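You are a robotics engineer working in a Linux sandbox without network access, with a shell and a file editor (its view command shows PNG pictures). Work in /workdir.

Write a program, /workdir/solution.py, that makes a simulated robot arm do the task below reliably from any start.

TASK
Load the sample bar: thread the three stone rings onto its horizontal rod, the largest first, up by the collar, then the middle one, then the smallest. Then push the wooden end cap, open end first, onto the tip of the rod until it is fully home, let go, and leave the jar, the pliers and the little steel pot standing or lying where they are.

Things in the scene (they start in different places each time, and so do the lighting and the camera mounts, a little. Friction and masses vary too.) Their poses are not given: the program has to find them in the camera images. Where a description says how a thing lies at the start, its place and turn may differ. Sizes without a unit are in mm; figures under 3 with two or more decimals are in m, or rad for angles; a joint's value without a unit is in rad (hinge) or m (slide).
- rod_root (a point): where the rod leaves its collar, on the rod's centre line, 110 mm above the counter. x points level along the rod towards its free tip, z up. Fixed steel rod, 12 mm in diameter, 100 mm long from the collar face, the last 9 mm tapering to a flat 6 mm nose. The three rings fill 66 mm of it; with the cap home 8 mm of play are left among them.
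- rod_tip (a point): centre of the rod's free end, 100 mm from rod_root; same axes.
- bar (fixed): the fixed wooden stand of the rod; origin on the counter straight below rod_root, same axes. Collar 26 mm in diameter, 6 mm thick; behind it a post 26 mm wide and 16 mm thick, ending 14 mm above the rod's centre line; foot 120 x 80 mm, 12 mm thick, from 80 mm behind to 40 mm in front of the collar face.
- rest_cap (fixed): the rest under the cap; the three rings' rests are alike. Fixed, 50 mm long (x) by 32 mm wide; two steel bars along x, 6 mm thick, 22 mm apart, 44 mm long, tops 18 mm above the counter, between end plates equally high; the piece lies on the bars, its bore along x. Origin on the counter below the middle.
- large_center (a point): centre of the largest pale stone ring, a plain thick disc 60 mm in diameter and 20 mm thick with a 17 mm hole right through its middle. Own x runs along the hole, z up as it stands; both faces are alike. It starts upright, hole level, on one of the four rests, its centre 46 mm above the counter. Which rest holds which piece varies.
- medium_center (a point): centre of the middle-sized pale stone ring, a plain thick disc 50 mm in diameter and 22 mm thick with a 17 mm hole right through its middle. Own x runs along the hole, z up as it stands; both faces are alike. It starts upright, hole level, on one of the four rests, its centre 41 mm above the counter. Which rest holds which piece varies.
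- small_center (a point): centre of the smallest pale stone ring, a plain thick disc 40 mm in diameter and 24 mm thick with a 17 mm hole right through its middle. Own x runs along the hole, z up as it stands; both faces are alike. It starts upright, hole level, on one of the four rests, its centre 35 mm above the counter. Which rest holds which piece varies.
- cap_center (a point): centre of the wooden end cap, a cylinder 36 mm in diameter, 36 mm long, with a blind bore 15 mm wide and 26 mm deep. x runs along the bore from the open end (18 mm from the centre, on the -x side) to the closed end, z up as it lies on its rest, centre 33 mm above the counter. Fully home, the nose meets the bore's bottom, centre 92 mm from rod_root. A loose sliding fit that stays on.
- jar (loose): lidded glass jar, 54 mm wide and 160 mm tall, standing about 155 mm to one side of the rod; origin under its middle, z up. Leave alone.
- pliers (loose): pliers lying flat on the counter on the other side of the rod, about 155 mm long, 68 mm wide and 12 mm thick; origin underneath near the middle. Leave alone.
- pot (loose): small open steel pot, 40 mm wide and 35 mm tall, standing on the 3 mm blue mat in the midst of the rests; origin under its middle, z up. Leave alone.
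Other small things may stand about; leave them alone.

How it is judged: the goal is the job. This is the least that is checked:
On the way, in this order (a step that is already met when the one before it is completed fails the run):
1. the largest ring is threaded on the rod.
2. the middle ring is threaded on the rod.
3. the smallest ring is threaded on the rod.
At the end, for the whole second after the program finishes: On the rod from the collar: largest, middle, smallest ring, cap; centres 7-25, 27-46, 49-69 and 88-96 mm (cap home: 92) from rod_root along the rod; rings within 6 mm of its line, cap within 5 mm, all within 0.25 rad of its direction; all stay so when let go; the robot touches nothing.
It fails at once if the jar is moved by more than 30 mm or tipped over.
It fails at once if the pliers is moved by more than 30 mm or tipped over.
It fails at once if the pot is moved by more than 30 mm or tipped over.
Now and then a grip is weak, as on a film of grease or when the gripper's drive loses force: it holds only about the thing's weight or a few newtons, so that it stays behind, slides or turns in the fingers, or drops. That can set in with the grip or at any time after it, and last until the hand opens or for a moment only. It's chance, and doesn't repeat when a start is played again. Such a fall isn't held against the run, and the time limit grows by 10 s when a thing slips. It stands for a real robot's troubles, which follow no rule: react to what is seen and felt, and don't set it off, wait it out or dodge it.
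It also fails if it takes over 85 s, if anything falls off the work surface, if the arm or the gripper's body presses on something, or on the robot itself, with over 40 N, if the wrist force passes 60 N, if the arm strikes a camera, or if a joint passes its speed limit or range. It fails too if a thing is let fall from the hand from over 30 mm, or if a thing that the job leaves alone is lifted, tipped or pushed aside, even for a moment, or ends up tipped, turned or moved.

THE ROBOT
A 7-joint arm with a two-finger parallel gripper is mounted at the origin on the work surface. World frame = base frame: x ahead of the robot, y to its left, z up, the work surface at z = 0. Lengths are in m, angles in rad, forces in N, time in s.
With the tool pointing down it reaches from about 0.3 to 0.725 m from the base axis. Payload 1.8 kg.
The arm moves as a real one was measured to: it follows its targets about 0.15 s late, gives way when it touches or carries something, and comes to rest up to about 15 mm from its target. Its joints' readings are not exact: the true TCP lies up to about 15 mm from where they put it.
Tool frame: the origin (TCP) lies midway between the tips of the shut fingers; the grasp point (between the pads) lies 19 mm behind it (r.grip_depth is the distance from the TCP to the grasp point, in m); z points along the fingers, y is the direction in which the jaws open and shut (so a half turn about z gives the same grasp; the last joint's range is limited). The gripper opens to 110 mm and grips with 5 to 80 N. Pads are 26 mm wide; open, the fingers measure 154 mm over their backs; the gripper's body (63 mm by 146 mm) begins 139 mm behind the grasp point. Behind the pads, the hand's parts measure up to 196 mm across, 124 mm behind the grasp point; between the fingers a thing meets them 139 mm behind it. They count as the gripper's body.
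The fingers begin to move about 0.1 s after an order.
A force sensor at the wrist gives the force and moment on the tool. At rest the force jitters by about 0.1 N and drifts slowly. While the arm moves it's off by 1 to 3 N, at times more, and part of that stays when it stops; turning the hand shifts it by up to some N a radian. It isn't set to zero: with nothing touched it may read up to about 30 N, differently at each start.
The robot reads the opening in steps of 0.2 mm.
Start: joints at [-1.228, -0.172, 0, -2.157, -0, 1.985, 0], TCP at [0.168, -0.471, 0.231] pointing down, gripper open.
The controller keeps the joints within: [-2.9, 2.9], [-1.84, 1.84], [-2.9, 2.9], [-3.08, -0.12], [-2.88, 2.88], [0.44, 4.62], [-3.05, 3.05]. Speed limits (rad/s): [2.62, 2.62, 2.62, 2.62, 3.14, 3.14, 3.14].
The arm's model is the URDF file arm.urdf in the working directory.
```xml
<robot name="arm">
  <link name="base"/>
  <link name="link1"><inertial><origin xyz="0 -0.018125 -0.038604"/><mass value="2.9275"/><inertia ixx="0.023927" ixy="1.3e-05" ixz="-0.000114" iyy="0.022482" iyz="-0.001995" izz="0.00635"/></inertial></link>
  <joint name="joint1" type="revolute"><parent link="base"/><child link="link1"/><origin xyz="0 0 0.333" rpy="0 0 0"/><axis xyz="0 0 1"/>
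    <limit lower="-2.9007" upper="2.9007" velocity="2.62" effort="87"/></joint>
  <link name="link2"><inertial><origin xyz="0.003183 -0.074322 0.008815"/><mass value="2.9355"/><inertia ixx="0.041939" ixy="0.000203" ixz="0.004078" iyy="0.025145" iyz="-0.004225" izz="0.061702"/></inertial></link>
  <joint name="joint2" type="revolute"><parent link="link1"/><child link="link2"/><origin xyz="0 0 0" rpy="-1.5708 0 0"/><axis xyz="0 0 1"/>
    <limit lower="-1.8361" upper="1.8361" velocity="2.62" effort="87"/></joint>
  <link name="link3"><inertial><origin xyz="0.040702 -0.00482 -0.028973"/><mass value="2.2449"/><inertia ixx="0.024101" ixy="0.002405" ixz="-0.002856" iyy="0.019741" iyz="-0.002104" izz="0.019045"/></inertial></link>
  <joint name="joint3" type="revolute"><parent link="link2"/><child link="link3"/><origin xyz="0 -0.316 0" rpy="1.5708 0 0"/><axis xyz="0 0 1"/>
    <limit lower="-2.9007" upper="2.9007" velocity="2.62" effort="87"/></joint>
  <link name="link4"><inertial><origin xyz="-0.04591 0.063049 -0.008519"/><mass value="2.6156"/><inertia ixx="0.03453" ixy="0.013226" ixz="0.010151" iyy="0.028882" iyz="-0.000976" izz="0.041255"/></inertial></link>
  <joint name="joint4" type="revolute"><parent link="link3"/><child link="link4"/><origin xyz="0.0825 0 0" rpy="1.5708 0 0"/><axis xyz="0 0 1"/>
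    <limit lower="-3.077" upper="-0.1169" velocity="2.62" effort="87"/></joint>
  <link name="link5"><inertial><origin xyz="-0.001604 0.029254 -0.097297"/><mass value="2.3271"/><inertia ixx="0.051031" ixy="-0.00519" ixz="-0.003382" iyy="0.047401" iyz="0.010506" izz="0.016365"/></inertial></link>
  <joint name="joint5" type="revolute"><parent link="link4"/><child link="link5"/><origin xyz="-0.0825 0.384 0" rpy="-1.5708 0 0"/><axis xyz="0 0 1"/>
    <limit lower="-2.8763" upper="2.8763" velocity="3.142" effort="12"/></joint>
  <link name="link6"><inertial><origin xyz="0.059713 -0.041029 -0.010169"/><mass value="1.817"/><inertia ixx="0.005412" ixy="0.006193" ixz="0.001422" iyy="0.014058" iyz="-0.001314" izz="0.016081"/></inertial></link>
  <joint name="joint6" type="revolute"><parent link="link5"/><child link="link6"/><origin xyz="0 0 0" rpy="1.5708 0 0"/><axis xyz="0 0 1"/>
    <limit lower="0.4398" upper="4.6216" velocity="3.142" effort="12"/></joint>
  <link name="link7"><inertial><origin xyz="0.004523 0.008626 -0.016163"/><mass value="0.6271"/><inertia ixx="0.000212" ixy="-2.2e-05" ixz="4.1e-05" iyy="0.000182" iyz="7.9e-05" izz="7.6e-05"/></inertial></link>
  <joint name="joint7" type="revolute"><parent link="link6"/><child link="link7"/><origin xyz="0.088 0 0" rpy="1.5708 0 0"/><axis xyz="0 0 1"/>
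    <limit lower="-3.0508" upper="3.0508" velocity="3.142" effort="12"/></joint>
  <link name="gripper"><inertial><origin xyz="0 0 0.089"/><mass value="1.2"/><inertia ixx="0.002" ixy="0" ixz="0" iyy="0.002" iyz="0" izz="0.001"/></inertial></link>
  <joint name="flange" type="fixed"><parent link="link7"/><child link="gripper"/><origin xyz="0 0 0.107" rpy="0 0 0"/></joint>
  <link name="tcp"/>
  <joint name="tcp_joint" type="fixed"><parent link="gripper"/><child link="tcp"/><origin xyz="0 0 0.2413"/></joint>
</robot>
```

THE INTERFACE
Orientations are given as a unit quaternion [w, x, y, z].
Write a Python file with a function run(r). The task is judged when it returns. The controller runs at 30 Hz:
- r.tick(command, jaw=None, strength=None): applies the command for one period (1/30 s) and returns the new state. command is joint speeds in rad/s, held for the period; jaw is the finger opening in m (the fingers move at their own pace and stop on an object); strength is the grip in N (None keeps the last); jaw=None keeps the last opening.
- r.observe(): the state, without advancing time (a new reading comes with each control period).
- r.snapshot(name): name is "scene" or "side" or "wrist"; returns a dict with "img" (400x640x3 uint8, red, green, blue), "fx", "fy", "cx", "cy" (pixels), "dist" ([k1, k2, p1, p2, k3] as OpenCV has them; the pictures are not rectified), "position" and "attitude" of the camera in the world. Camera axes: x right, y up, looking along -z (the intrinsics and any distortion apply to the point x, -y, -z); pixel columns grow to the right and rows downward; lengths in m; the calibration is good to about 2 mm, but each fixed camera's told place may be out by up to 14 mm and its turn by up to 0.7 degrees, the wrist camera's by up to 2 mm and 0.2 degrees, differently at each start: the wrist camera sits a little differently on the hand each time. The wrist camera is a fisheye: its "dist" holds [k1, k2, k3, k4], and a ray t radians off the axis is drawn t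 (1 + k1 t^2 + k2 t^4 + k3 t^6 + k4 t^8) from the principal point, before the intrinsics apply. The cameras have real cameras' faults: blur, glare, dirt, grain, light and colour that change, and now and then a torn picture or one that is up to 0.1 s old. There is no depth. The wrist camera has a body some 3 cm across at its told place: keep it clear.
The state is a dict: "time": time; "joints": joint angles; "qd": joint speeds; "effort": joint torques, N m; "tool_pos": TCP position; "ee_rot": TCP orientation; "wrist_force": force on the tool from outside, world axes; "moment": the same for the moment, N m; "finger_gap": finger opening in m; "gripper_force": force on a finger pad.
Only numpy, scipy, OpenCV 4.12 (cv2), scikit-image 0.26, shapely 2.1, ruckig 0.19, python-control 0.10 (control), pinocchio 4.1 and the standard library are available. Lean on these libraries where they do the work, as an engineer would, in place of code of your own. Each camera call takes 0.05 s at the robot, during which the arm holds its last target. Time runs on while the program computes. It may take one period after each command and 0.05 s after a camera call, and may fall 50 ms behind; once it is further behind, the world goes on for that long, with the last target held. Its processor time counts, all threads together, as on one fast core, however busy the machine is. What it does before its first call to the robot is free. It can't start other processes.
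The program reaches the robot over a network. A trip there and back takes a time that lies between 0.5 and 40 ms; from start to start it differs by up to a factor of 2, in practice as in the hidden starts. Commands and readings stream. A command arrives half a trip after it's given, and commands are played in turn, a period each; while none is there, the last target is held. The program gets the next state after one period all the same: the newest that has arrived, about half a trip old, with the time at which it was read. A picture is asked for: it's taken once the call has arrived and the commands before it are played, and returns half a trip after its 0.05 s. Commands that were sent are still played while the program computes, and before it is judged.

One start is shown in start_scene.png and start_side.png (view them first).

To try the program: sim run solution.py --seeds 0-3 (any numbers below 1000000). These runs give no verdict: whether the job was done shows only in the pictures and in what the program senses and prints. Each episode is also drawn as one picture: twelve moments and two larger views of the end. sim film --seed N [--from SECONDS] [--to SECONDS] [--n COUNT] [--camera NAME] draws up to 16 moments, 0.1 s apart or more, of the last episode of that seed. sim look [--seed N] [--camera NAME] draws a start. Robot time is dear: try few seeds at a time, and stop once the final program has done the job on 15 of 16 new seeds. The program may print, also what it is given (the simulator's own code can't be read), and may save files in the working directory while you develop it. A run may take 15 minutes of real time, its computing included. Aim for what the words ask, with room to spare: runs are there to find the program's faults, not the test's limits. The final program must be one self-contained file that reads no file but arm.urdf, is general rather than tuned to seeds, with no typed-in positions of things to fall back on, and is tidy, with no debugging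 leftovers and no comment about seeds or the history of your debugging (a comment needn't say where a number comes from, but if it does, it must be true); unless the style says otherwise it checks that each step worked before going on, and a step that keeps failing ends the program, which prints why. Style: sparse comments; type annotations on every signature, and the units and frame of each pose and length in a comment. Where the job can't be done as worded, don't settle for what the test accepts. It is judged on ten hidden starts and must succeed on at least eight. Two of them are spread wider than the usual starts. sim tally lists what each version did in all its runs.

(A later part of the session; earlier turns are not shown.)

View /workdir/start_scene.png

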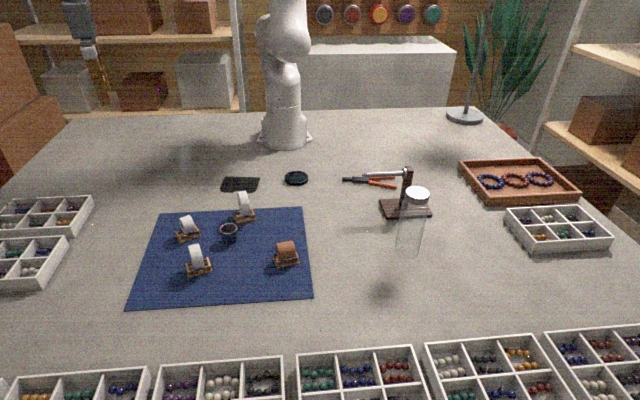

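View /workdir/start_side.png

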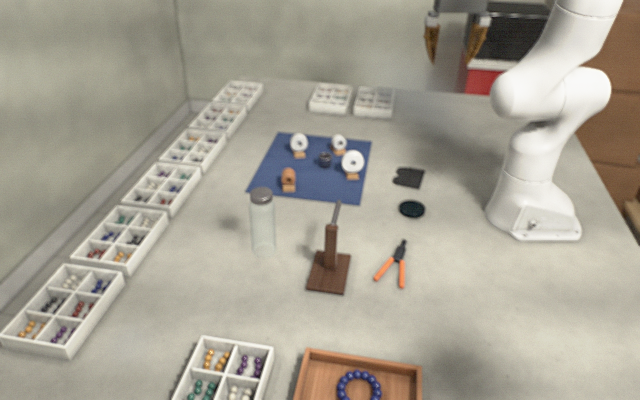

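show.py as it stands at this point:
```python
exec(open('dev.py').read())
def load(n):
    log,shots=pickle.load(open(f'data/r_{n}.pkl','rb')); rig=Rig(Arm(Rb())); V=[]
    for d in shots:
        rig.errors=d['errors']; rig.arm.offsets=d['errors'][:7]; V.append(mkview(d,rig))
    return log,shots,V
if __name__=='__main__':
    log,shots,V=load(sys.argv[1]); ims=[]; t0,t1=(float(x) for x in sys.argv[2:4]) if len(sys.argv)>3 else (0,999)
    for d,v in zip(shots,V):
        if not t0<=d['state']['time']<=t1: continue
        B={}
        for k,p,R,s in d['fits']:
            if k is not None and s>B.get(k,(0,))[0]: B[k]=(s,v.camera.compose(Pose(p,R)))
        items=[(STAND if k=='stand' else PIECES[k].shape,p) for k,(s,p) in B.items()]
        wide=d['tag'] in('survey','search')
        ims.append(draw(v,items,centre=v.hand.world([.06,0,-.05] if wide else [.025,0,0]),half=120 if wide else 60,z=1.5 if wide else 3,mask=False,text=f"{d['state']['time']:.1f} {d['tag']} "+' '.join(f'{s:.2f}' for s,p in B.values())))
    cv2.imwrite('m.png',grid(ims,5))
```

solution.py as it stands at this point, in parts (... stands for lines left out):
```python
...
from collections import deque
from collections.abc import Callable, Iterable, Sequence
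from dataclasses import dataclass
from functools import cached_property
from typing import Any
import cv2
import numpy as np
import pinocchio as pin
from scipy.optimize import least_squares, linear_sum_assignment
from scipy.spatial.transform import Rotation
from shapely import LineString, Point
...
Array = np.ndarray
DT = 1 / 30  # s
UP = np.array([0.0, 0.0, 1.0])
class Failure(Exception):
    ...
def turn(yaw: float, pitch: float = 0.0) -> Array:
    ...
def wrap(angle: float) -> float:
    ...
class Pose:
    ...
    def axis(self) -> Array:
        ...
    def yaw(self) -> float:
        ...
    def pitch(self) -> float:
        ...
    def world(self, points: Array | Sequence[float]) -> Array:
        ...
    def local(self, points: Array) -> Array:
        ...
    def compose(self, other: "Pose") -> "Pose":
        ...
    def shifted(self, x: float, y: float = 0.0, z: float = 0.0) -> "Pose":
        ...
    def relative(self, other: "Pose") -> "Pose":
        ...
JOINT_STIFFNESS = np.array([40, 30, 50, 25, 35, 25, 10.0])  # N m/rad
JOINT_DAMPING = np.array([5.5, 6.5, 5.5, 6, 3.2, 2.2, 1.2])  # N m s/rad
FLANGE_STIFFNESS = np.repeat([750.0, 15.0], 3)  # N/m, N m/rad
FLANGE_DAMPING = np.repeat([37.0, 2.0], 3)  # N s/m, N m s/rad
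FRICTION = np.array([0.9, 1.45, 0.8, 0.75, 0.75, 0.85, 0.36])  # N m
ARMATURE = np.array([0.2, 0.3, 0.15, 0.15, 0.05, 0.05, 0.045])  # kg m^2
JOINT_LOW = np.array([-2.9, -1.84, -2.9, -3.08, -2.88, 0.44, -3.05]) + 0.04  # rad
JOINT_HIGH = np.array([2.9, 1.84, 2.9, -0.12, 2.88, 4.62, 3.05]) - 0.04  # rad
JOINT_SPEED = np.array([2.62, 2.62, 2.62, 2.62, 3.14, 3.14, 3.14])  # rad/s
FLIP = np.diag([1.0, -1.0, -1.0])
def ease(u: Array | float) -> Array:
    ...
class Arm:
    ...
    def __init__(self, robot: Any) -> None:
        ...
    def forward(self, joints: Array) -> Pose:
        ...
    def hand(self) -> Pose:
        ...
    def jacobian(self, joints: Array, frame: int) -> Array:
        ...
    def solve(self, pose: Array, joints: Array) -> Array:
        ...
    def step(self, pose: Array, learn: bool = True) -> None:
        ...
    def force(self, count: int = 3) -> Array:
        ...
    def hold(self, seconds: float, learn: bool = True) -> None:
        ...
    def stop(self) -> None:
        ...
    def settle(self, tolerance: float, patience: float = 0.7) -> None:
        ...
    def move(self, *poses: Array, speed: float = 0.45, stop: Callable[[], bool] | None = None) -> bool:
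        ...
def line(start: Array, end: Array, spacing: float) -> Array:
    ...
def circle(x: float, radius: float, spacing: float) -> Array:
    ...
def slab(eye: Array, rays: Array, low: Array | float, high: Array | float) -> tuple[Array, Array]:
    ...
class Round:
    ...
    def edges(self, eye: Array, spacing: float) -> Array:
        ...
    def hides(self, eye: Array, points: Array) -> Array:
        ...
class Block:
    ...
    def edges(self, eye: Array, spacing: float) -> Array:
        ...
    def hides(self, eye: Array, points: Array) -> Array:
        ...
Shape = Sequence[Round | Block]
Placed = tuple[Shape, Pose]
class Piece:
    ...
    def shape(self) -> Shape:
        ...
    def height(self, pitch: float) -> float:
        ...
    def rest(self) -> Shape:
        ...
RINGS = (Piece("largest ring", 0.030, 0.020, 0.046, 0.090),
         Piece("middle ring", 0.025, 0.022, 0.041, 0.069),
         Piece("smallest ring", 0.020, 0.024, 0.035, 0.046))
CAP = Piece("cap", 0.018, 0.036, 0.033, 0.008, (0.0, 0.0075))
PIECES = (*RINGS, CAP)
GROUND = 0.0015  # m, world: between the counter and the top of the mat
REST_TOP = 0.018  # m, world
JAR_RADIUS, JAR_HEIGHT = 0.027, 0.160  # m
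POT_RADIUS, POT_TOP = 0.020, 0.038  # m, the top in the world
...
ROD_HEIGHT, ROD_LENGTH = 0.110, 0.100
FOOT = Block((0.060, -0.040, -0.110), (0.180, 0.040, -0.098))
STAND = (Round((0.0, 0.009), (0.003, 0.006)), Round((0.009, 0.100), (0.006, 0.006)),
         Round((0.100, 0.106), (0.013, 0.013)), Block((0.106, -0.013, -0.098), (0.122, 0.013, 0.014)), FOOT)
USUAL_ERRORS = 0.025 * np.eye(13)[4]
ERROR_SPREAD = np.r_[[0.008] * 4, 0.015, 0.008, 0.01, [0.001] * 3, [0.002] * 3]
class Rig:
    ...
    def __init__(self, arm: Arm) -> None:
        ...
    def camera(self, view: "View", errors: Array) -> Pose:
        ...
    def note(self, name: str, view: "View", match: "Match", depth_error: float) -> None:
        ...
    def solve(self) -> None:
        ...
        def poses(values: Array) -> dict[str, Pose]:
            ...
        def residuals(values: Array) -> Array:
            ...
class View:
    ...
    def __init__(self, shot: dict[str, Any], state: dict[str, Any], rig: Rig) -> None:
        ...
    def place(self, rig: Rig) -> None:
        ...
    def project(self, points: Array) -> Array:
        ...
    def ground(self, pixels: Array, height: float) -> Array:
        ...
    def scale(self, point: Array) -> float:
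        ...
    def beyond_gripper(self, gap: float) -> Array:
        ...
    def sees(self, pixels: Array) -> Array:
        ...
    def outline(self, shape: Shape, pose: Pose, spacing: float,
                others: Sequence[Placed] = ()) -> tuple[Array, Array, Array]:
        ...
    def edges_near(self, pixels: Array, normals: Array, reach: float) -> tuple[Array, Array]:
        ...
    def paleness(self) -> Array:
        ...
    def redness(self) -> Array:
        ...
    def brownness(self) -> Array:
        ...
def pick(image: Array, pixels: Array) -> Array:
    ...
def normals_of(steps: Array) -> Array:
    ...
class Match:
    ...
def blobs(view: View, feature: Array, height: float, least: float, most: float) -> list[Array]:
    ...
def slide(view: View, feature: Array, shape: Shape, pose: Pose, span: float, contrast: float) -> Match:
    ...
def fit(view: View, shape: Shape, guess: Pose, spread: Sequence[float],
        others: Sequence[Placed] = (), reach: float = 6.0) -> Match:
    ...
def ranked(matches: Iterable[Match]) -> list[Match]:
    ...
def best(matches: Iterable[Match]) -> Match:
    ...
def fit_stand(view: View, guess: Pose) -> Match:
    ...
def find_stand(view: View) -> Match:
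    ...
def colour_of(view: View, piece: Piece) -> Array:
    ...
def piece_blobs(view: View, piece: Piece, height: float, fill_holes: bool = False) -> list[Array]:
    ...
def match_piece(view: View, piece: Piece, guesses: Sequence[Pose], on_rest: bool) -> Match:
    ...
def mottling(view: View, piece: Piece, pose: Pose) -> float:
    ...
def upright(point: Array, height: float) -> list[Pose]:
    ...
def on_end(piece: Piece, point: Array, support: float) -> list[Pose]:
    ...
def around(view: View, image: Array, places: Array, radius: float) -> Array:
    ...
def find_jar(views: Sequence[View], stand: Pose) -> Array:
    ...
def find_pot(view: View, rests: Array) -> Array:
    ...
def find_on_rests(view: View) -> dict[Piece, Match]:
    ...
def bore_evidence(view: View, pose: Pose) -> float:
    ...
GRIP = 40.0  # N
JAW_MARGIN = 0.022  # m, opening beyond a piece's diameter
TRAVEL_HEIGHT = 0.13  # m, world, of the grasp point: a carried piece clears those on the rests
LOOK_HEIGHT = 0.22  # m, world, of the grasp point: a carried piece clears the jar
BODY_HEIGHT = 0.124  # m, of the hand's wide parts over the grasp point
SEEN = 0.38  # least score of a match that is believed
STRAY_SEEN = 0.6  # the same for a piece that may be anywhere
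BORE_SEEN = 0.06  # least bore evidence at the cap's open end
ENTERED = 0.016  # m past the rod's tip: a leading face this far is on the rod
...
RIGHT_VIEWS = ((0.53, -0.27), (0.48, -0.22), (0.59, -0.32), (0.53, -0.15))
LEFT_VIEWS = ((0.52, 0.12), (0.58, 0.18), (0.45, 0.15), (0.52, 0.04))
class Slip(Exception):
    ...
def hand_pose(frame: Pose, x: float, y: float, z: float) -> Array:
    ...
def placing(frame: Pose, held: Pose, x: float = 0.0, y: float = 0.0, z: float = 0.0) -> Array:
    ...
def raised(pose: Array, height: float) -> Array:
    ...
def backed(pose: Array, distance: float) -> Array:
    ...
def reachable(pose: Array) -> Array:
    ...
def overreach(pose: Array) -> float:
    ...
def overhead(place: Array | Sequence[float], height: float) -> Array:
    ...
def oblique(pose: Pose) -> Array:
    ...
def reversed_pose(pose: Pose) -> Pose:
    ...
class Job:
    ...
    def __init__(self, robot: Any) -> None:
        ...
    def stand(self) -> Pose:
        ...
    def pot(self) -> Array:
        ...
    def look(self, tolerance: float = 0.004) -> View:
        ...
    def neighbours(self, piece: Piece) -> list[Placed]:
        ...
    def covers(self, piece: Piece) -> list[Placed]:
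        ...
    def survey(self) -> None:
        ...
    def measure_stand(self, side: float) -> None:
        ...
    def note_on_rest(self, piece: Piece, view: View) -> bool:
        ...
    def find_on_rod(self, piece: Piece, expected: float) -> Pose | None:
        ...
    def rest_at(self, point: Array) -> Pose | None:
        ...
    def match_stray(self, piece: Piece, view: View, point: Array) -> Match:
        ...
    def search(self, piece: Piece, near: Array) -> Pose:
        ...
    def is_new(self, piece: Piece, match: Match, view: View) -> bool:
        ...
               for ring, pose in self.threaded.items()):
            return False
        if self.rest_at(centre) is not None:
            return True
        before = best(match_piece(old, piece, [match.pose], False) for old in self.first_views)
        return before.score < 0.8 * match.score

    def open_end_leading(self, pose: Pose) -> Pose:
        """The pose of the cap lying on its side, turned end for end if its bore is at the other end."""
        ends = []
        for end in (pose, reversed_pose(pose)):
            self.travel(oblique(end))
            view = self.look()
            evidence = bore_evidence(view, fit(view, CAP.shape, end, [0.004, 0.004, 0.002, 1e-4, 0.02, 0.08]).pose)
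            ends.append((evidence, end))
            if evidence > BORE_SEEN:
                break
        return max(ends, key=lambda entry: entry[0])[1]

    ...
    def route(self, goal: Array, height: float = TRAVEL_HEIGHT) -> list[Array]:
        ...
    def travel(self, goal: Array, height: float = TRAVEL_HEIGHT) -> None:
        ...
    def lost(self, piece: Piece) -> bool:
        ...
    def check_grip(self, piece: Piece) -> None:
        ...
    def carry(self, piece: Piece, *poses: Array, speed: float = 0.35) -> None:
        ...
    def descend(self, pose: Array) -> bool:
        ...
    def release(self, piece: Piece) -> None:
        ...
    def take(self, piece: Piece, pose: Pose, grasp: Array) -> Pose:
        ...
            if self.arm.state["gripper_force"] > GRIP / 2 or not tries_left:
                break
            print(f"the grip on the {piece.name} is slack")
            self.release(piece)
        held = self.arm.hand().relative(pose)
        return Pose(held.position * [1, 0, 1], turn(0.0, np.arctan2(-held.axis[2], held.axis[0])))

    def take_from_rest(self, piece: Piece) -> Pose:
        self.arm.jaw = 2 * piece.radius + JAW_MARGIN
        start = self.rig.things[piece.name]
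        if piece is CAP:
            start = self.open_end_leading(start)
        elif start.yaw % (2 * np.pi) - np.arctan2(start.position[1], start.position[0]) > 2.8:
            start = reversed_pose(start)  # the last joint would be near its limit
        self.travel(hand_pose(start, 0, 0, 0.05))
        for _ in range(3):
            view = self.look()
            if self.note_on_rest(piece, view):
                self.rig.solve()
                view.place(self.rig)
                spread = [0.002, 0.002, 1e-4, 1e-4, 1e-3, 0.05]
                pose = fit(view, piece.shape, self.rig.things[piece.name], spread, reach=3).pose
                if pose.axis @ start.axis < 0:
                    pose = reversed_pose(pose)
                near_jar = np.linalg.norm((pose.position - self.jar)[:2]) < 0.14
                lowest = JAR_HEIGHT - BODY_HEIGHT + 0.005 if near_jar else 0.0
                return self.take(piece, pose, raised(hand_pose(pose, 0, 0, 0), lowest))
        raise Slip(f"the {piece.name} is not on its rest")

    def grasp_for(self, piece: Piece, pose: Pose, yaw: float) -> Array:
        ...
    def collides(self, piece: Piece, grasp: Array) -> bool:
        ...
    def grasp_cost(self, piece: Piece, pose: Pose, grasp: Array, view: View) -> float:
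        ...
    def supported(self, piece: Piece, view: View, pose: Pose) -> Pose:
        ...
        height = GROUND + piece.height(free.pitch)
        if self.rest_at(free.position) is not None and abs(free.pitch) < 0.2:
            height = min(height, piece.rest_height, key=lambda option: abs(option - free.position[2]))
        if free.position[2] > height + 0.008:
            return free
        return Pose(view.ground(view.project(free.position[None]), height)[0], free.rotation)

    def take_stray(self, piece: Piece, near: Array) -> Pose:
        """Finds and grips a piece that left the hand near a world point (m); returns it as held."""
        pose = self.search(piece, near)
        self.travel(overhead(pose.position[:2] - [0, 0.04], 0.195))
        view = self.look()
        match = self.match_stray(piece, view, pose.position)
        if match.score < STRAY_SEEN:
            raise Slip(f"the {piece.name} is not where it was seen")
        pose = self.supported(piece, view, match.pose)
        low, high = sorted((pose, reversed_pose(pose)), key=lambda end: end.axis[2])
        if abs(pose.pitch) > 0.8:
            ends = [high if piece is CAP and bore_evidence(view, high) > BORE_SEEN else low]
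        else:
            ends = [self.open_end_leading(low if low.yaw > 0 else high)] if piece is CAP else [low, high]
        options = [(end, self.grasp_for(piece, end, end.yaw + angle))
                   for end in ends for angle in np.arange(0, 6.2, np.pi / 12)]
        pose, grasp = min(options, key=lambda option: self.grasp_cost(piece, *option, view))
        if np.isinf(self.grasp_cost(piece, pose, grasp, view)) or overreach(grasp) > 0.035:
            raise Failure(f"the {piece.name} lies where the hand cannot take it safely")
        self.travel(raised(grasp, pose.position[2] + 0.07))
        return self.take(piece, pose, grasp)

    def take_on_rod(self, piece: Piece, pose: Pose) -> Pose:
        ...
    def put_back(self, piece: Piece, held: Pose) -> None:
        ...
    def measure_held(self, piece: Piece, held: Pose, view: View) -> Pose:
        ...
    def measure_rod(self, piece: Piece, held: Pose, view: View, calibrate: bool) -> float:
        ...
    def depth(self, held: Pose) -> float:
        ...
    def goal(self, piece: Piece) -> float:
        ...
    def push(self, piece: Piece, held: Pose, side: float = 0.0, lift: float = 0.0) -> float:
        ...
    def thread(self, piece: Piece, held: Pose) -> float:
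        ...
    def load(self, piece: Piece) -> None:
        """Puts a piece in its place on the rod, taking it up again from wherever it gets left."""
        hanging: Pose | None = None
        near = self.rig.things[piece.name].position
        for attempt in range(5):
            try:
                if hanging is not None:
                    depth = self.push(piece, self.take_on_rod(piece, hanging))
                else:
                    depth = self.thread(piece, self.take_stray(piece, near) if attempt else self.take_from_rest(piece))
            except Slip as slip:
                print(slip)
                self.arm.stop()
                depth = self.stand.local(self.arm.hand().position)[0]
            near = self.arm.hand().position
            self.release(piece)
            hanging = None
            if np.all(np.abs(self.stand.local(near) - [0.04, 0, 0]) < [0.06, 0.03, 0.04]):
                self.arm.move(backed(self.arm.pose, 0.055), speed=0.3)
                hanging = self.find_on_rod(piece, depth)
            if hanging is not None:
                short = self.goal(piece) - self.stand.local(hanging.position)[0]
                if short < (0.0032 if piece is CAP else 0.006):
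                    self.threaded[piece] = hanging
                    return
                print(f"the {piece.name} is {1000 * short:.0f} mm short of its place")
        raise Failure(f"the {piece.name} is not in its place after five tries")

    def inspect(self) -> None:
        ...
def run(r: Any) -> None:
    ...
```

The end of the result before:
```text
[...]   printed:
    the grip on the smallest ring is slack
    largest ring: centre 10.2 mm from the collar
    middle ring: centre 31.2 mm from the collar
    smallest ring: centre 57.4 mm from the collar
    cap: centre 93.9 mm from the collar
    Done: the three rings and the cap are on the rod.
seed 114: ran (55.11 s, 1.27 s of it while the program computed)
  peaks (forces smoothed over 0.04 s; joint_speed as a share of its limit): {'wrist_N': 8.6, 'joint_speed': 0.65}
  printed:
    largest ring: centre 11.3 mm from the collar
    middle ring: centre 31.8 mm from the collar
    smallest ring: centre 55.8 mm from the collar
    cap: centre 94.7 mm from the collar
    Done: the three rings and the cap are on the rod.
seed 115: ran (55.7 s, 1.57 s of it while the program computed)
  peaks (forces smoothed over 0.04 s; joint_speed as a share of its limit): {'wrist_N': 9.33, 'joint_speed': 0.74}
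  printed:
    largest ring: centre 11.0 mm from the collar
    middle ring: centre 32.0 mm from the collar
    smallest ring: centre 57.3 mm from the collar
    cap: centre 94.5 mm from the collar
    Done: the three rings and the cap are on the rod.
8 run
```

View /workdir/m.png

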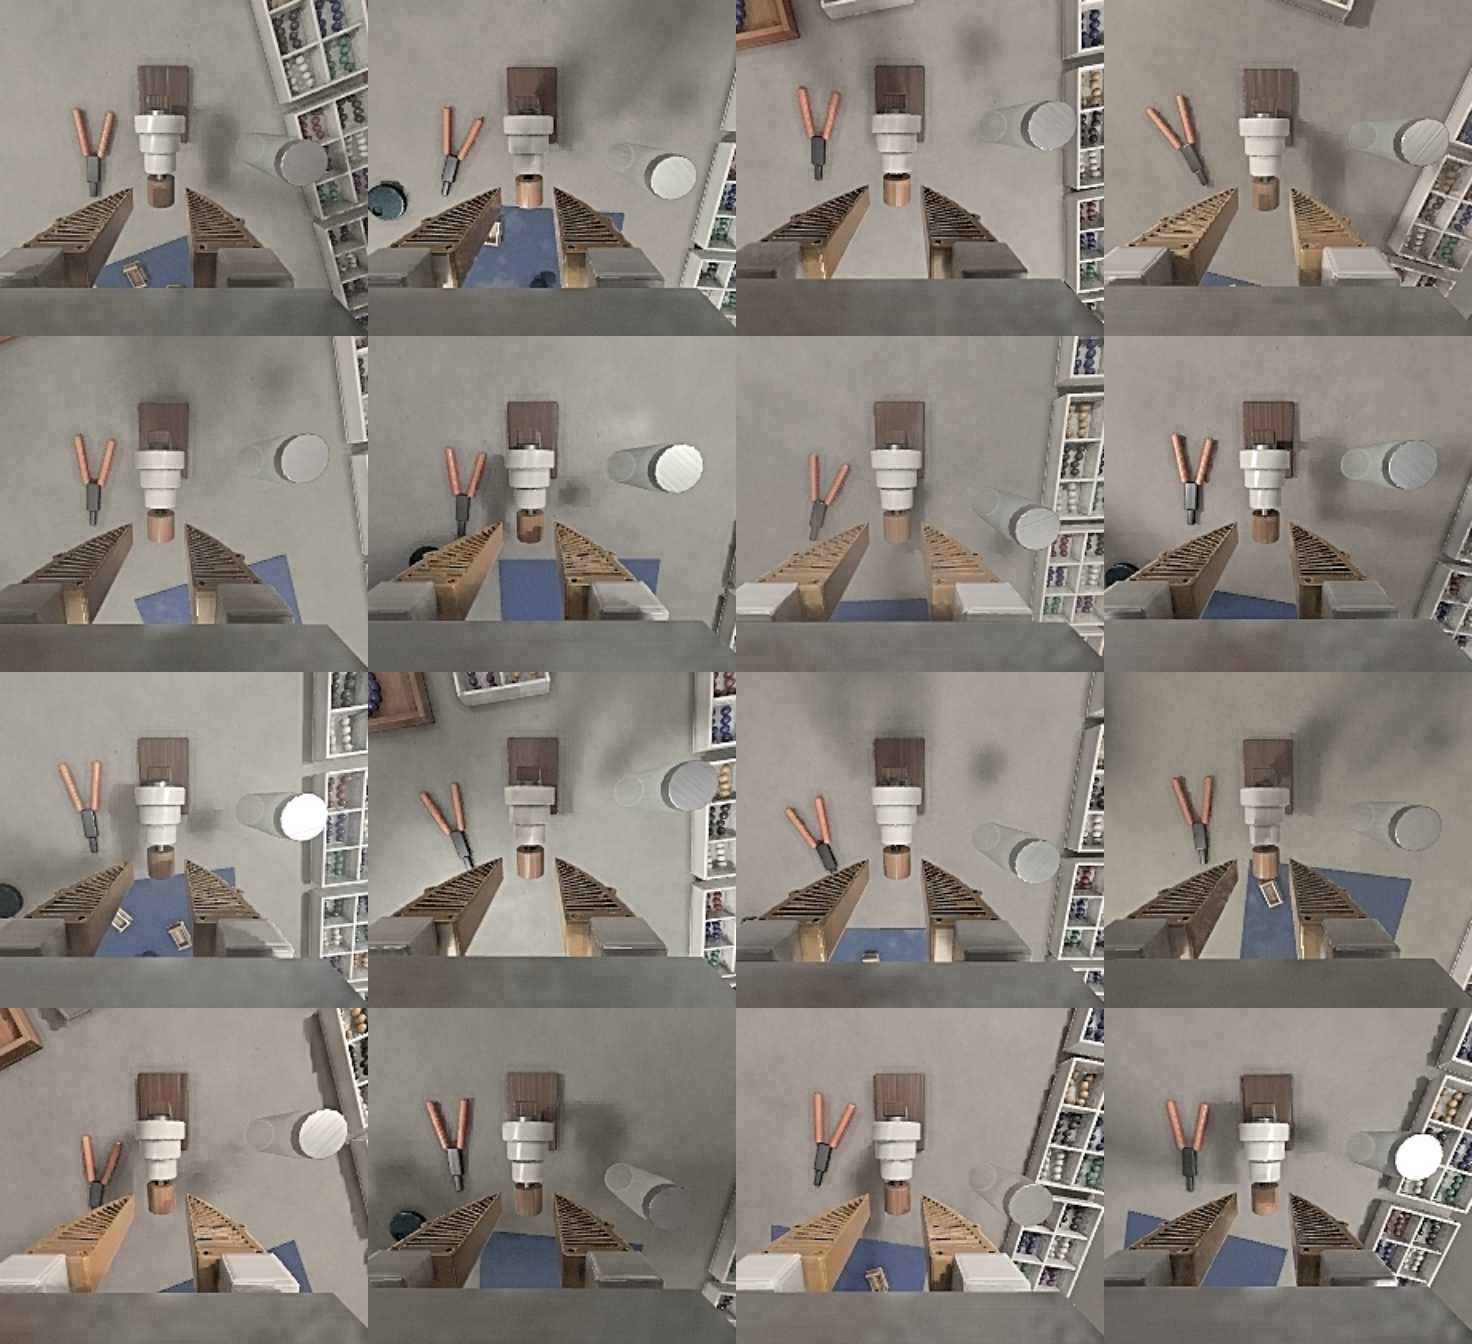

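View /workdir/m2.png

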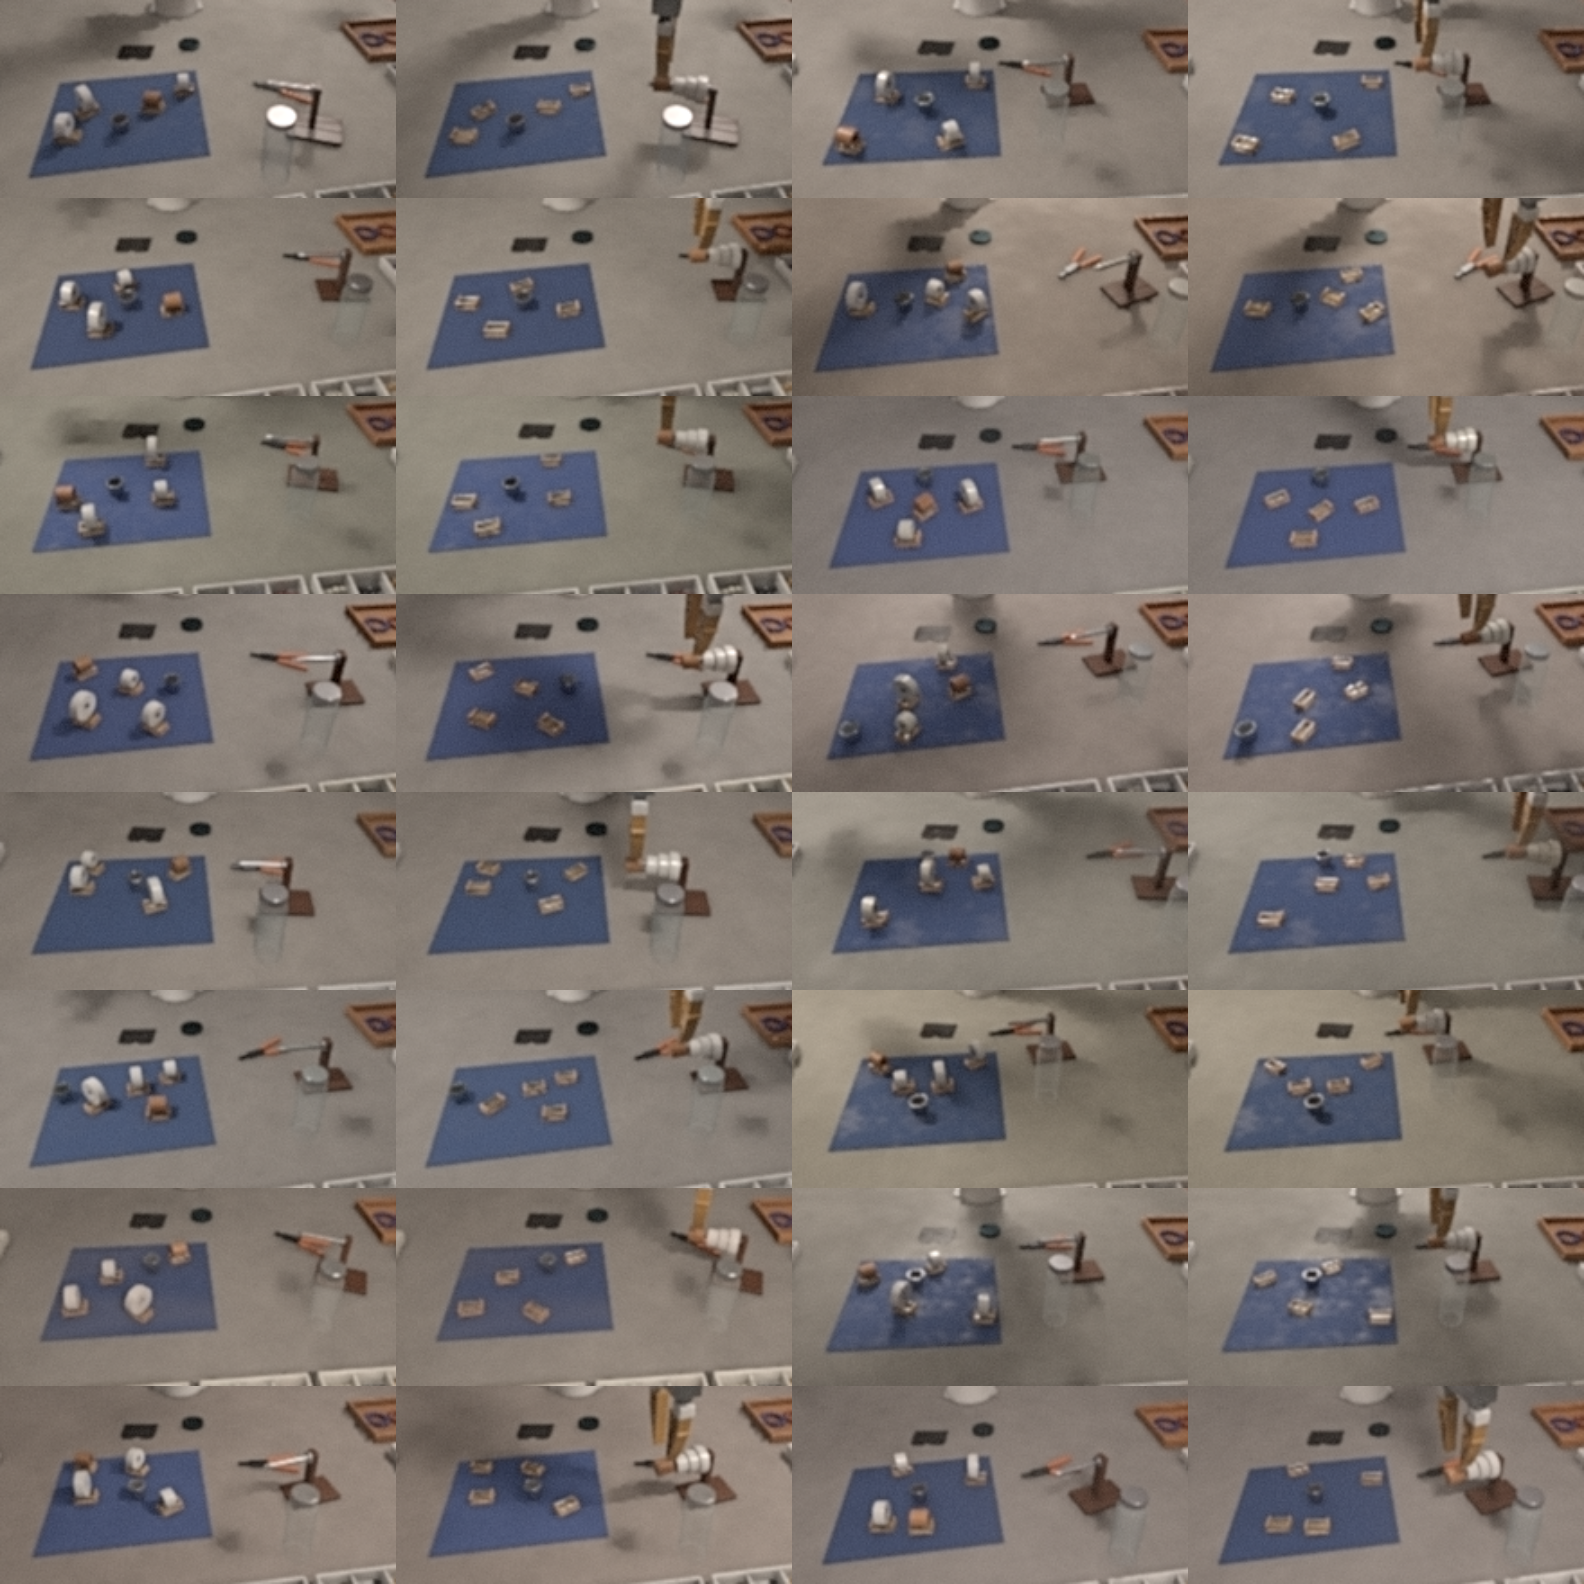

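```bash
cd /workdir; md5sum solution.py; wc -l solution.py; grep -n -i "dbg\|seed\|pickle\|open(" solution.py; python3 - <<'E'
import ast
t=ast.parse(open('solution.py').read())
print('unannotated:',[f.name for f in ast.walk(t) if isinstance(f,ast.FunctionDef) and (f.returns is None or any(a.annotation is None and a.arg!='self' for a in f.args.args+f.args.kwonlyargs))])
src=open('solution.py').read()
print('unused:',[f.name for f in ast.walk(t) if isinstance(f,(ast.FunctionDef,ast.ClassDef)) and src.count(f.name)<2])
E
sim tally solution.py
```

```text
741fda3b2476ee21b356dd875f7e4f83  solution.py
1248 solution.py
unannotated: []
unused: ['run']
versions 1-7: 19 runs
version 8, inj_c.py: 1 runs, on seeds 22; peak wrist force 16 N, highest fall 70 mm, largest shift of a thing to be left alone 0 mm
version 9, inj_d.py: 1 runs, on seeds 23; peak wrist force 5 N, highest fall 71 mm, largest shift of a thing to be left alone 0 mm
version 10, probe3.py: 6 runs, on seeds 13-14,21,24-26; peak wrist force 14 N, highest fall 0 mm, largest shift of a thing to be left alone 0 mm
version 11, inj_a.py: 1 runs, on seeds 30; peak wrist force 8 N, highest fall 75 mm, largest shift of a thing to be left alone 0 mm
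version 12, inj_b.py: 1 runs, on seeds 31; peak wrist force 9 N, highest fall 71 mm, largest shift of a thing to be left alone 0 mm
version 13, inj_c.py: 1 runs, on seeds 32; peak wrist force 53 N, highest fall 55 mm, largest shift of a thing to be left alone 0 mm
version 14, inj_d.py: 1 runs, on seeds 33; peak wrist force 7 N, highest fall 83 mm, largest shift of a thing to be left alone 0 mm
version 15, inj_a.py: 1 runs, on seeds 40; peak wrist force 8 N, highest fall 0 mm, largest shift of a thing to be left alone 0 mm
version 16, inj_b.py: 1 runs, on seeds 41; peak wrist force 15 N, highest fall 24 mm, largest shift of a thing to be left alone 321 mm
version 17, inj_a.py: 1 runs, on seeds 41; peak wrist force 9 N, highest fall 1 mm, largest shift of a thing to be left alone 0 mm
version 18, solution.py as it stands: 16 runs, on seeds 100-115; peak wrist force 10 N, highest fall 1 mm, largest shift of a thing to be left alone 0 mm
version 19, inj_h.py: 1 runs, on seeds 103; peak wrist force 8 N, highest fall 0 mm, largest shift of a thing to be left alone 0 mm
```

View /workdir/pics/film_33_41.png

```bash
cd /workdir; sim tally | head -9; python3 - <<'E'
exec(open('show.py').read().split("if __name__")[0])
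import matplotlib; matplotlib.use('Agg'); import matplotlib.pyplot as plt
log,shots,V=load('195803608')
I=[(d,v) for d,v in zip(shots,V) if d['tag'] in('survey','search','take_stray','take_from_rest','open_end_leading')]; I=I[:1]+I[4:]
ims=[]
for d,v in I:
    im=np.ascontiguousarray(v.raw[...,::-1]); cv2.putText(im,f"{d['state']['time']:.1f} {d['tag']}",(5,390),0,.7,(0,255,255),2); ims.append(im)
cv2.imwrite('m.png',grid(ims,3))
t=np.array([l[2]['time'] for l in log]); a=Arm(Rb()); P=np.array([a.forward(l[2]['joints']+l[3]).position for l in log]); ref=np.array([l[0] for l in log])
fig,ax=plt.subplots(4,1,figsize=(18,10)); ax[0].plot(t,P); ax[1].plot(t[2:],(P[2:]-ref[:-2,:3])*1e3); ax[2].plot(t,[l[2]['wrist_force']-log[0][2]['wrist_force'] for l in log]); ax[3].plot(t,ref[:,3:])
[x.grid() for x in ax]; plt.tight_layout(); plt.savefig('p.png'); print({k:p[0] for k,p in shots[-1]['things'].items()})
E
```

View /workdir/m.png

View /workdir/p.png

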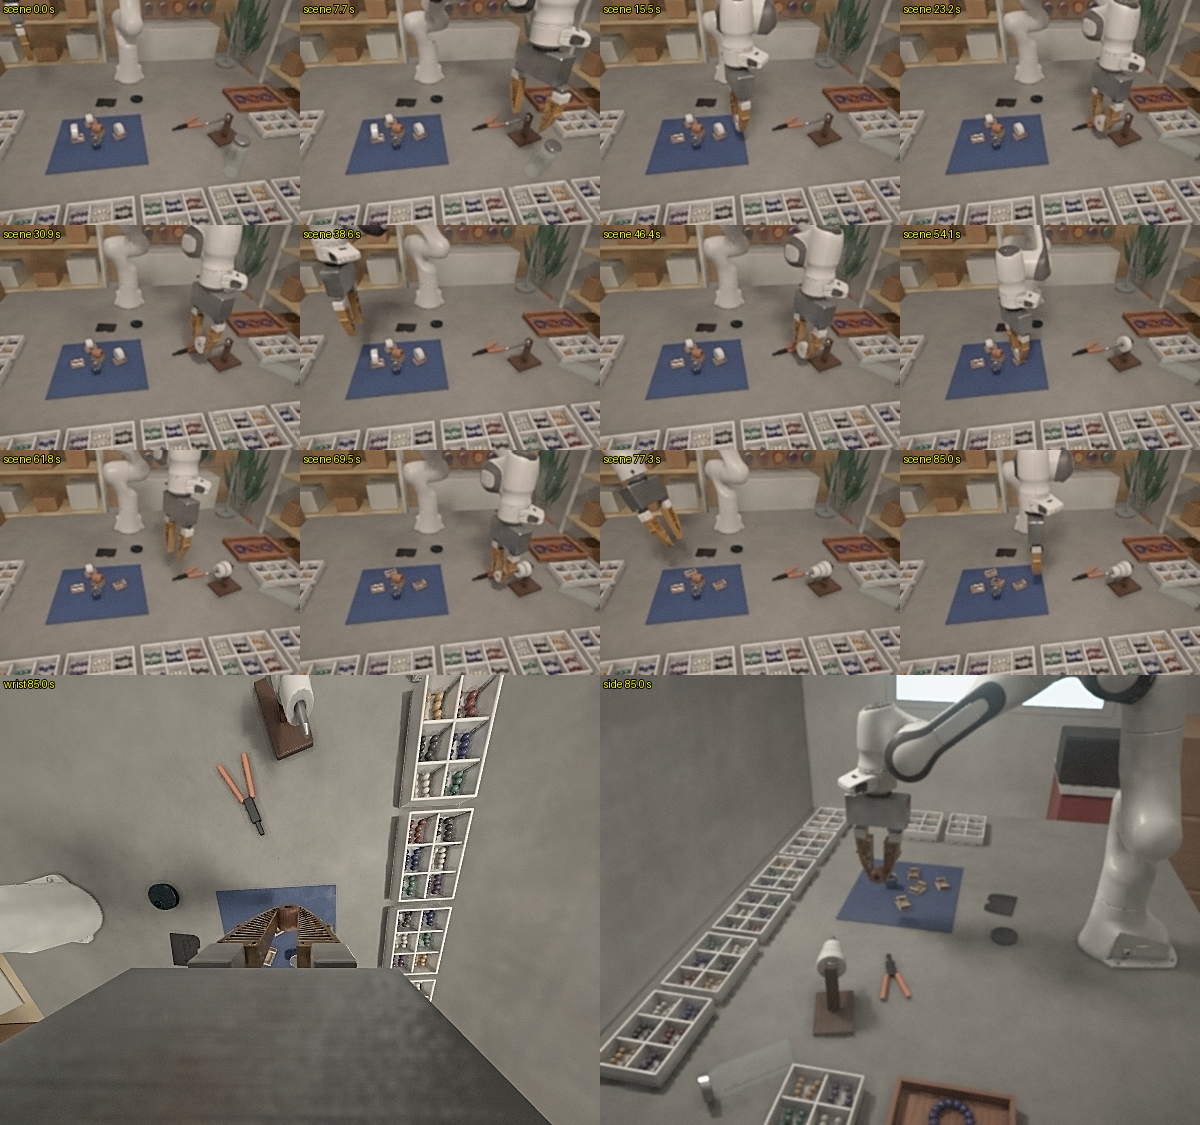

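```text
versions 1-7: 19 runs
version 8, inj_c.py: 1 runs, on seeds 22; peak wrist force 16 N, highest fall 70 mm, largest shift of a thing to be left alone 0 mm
version 9, inj_d.py: 1 runs, on seeds 23; peak wrist force 5 N, highest fall 71 mm, largest shift of a thing to be left alone 0 mm
version 10, probe3.py: 6 runs, on seeds 13-14,21,24-26; peak wrist force 14 N, highest fall 0 mm, largest shift of a thing to be left alone 0 mm
version 11, inj_a.py: 1 runs, on seeds 30; peak wrist force 8 N, highest fall 75 mm, largest shift of a thing to be left alone 0 mm
version 12, inj_b.py: 1 runs, on seeds 31; peak wrist force 9 N, highest fall 71 mm, largest shift of a thing to be left alone 0 mm
version 13, inj_c.py: 1 runs, on seeds 32; peak wrist force 53 N, highest fall 55 mm, largest shift of a thing to be left alone 0 mm
version 14, inj_d.py: 1 runs, on seeds 33; peak wrist force 7 N, highest fall 83 mm, largest shift of a thing to be left alone 0 mm
version 15, inj_a.py: 1 runs, on seeds 40; peak wrist force 8 N, highest fall 0 mm, largest shift of a thing to be left alone 0 mm
{'cap': array([ 0.5049, -0.1575,  0.033 ]), 'largest ring': array([ 0.5309, -0.2418,  0.046 ]), 'middle ring': array([ 0.5315, -0.0707,  0.041 ]), 'smallest ring': array([ 0.4378, -0.1986,  0.035 ]), 'stand': array([0.6228, 0.2516, 0.11  ])}
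```

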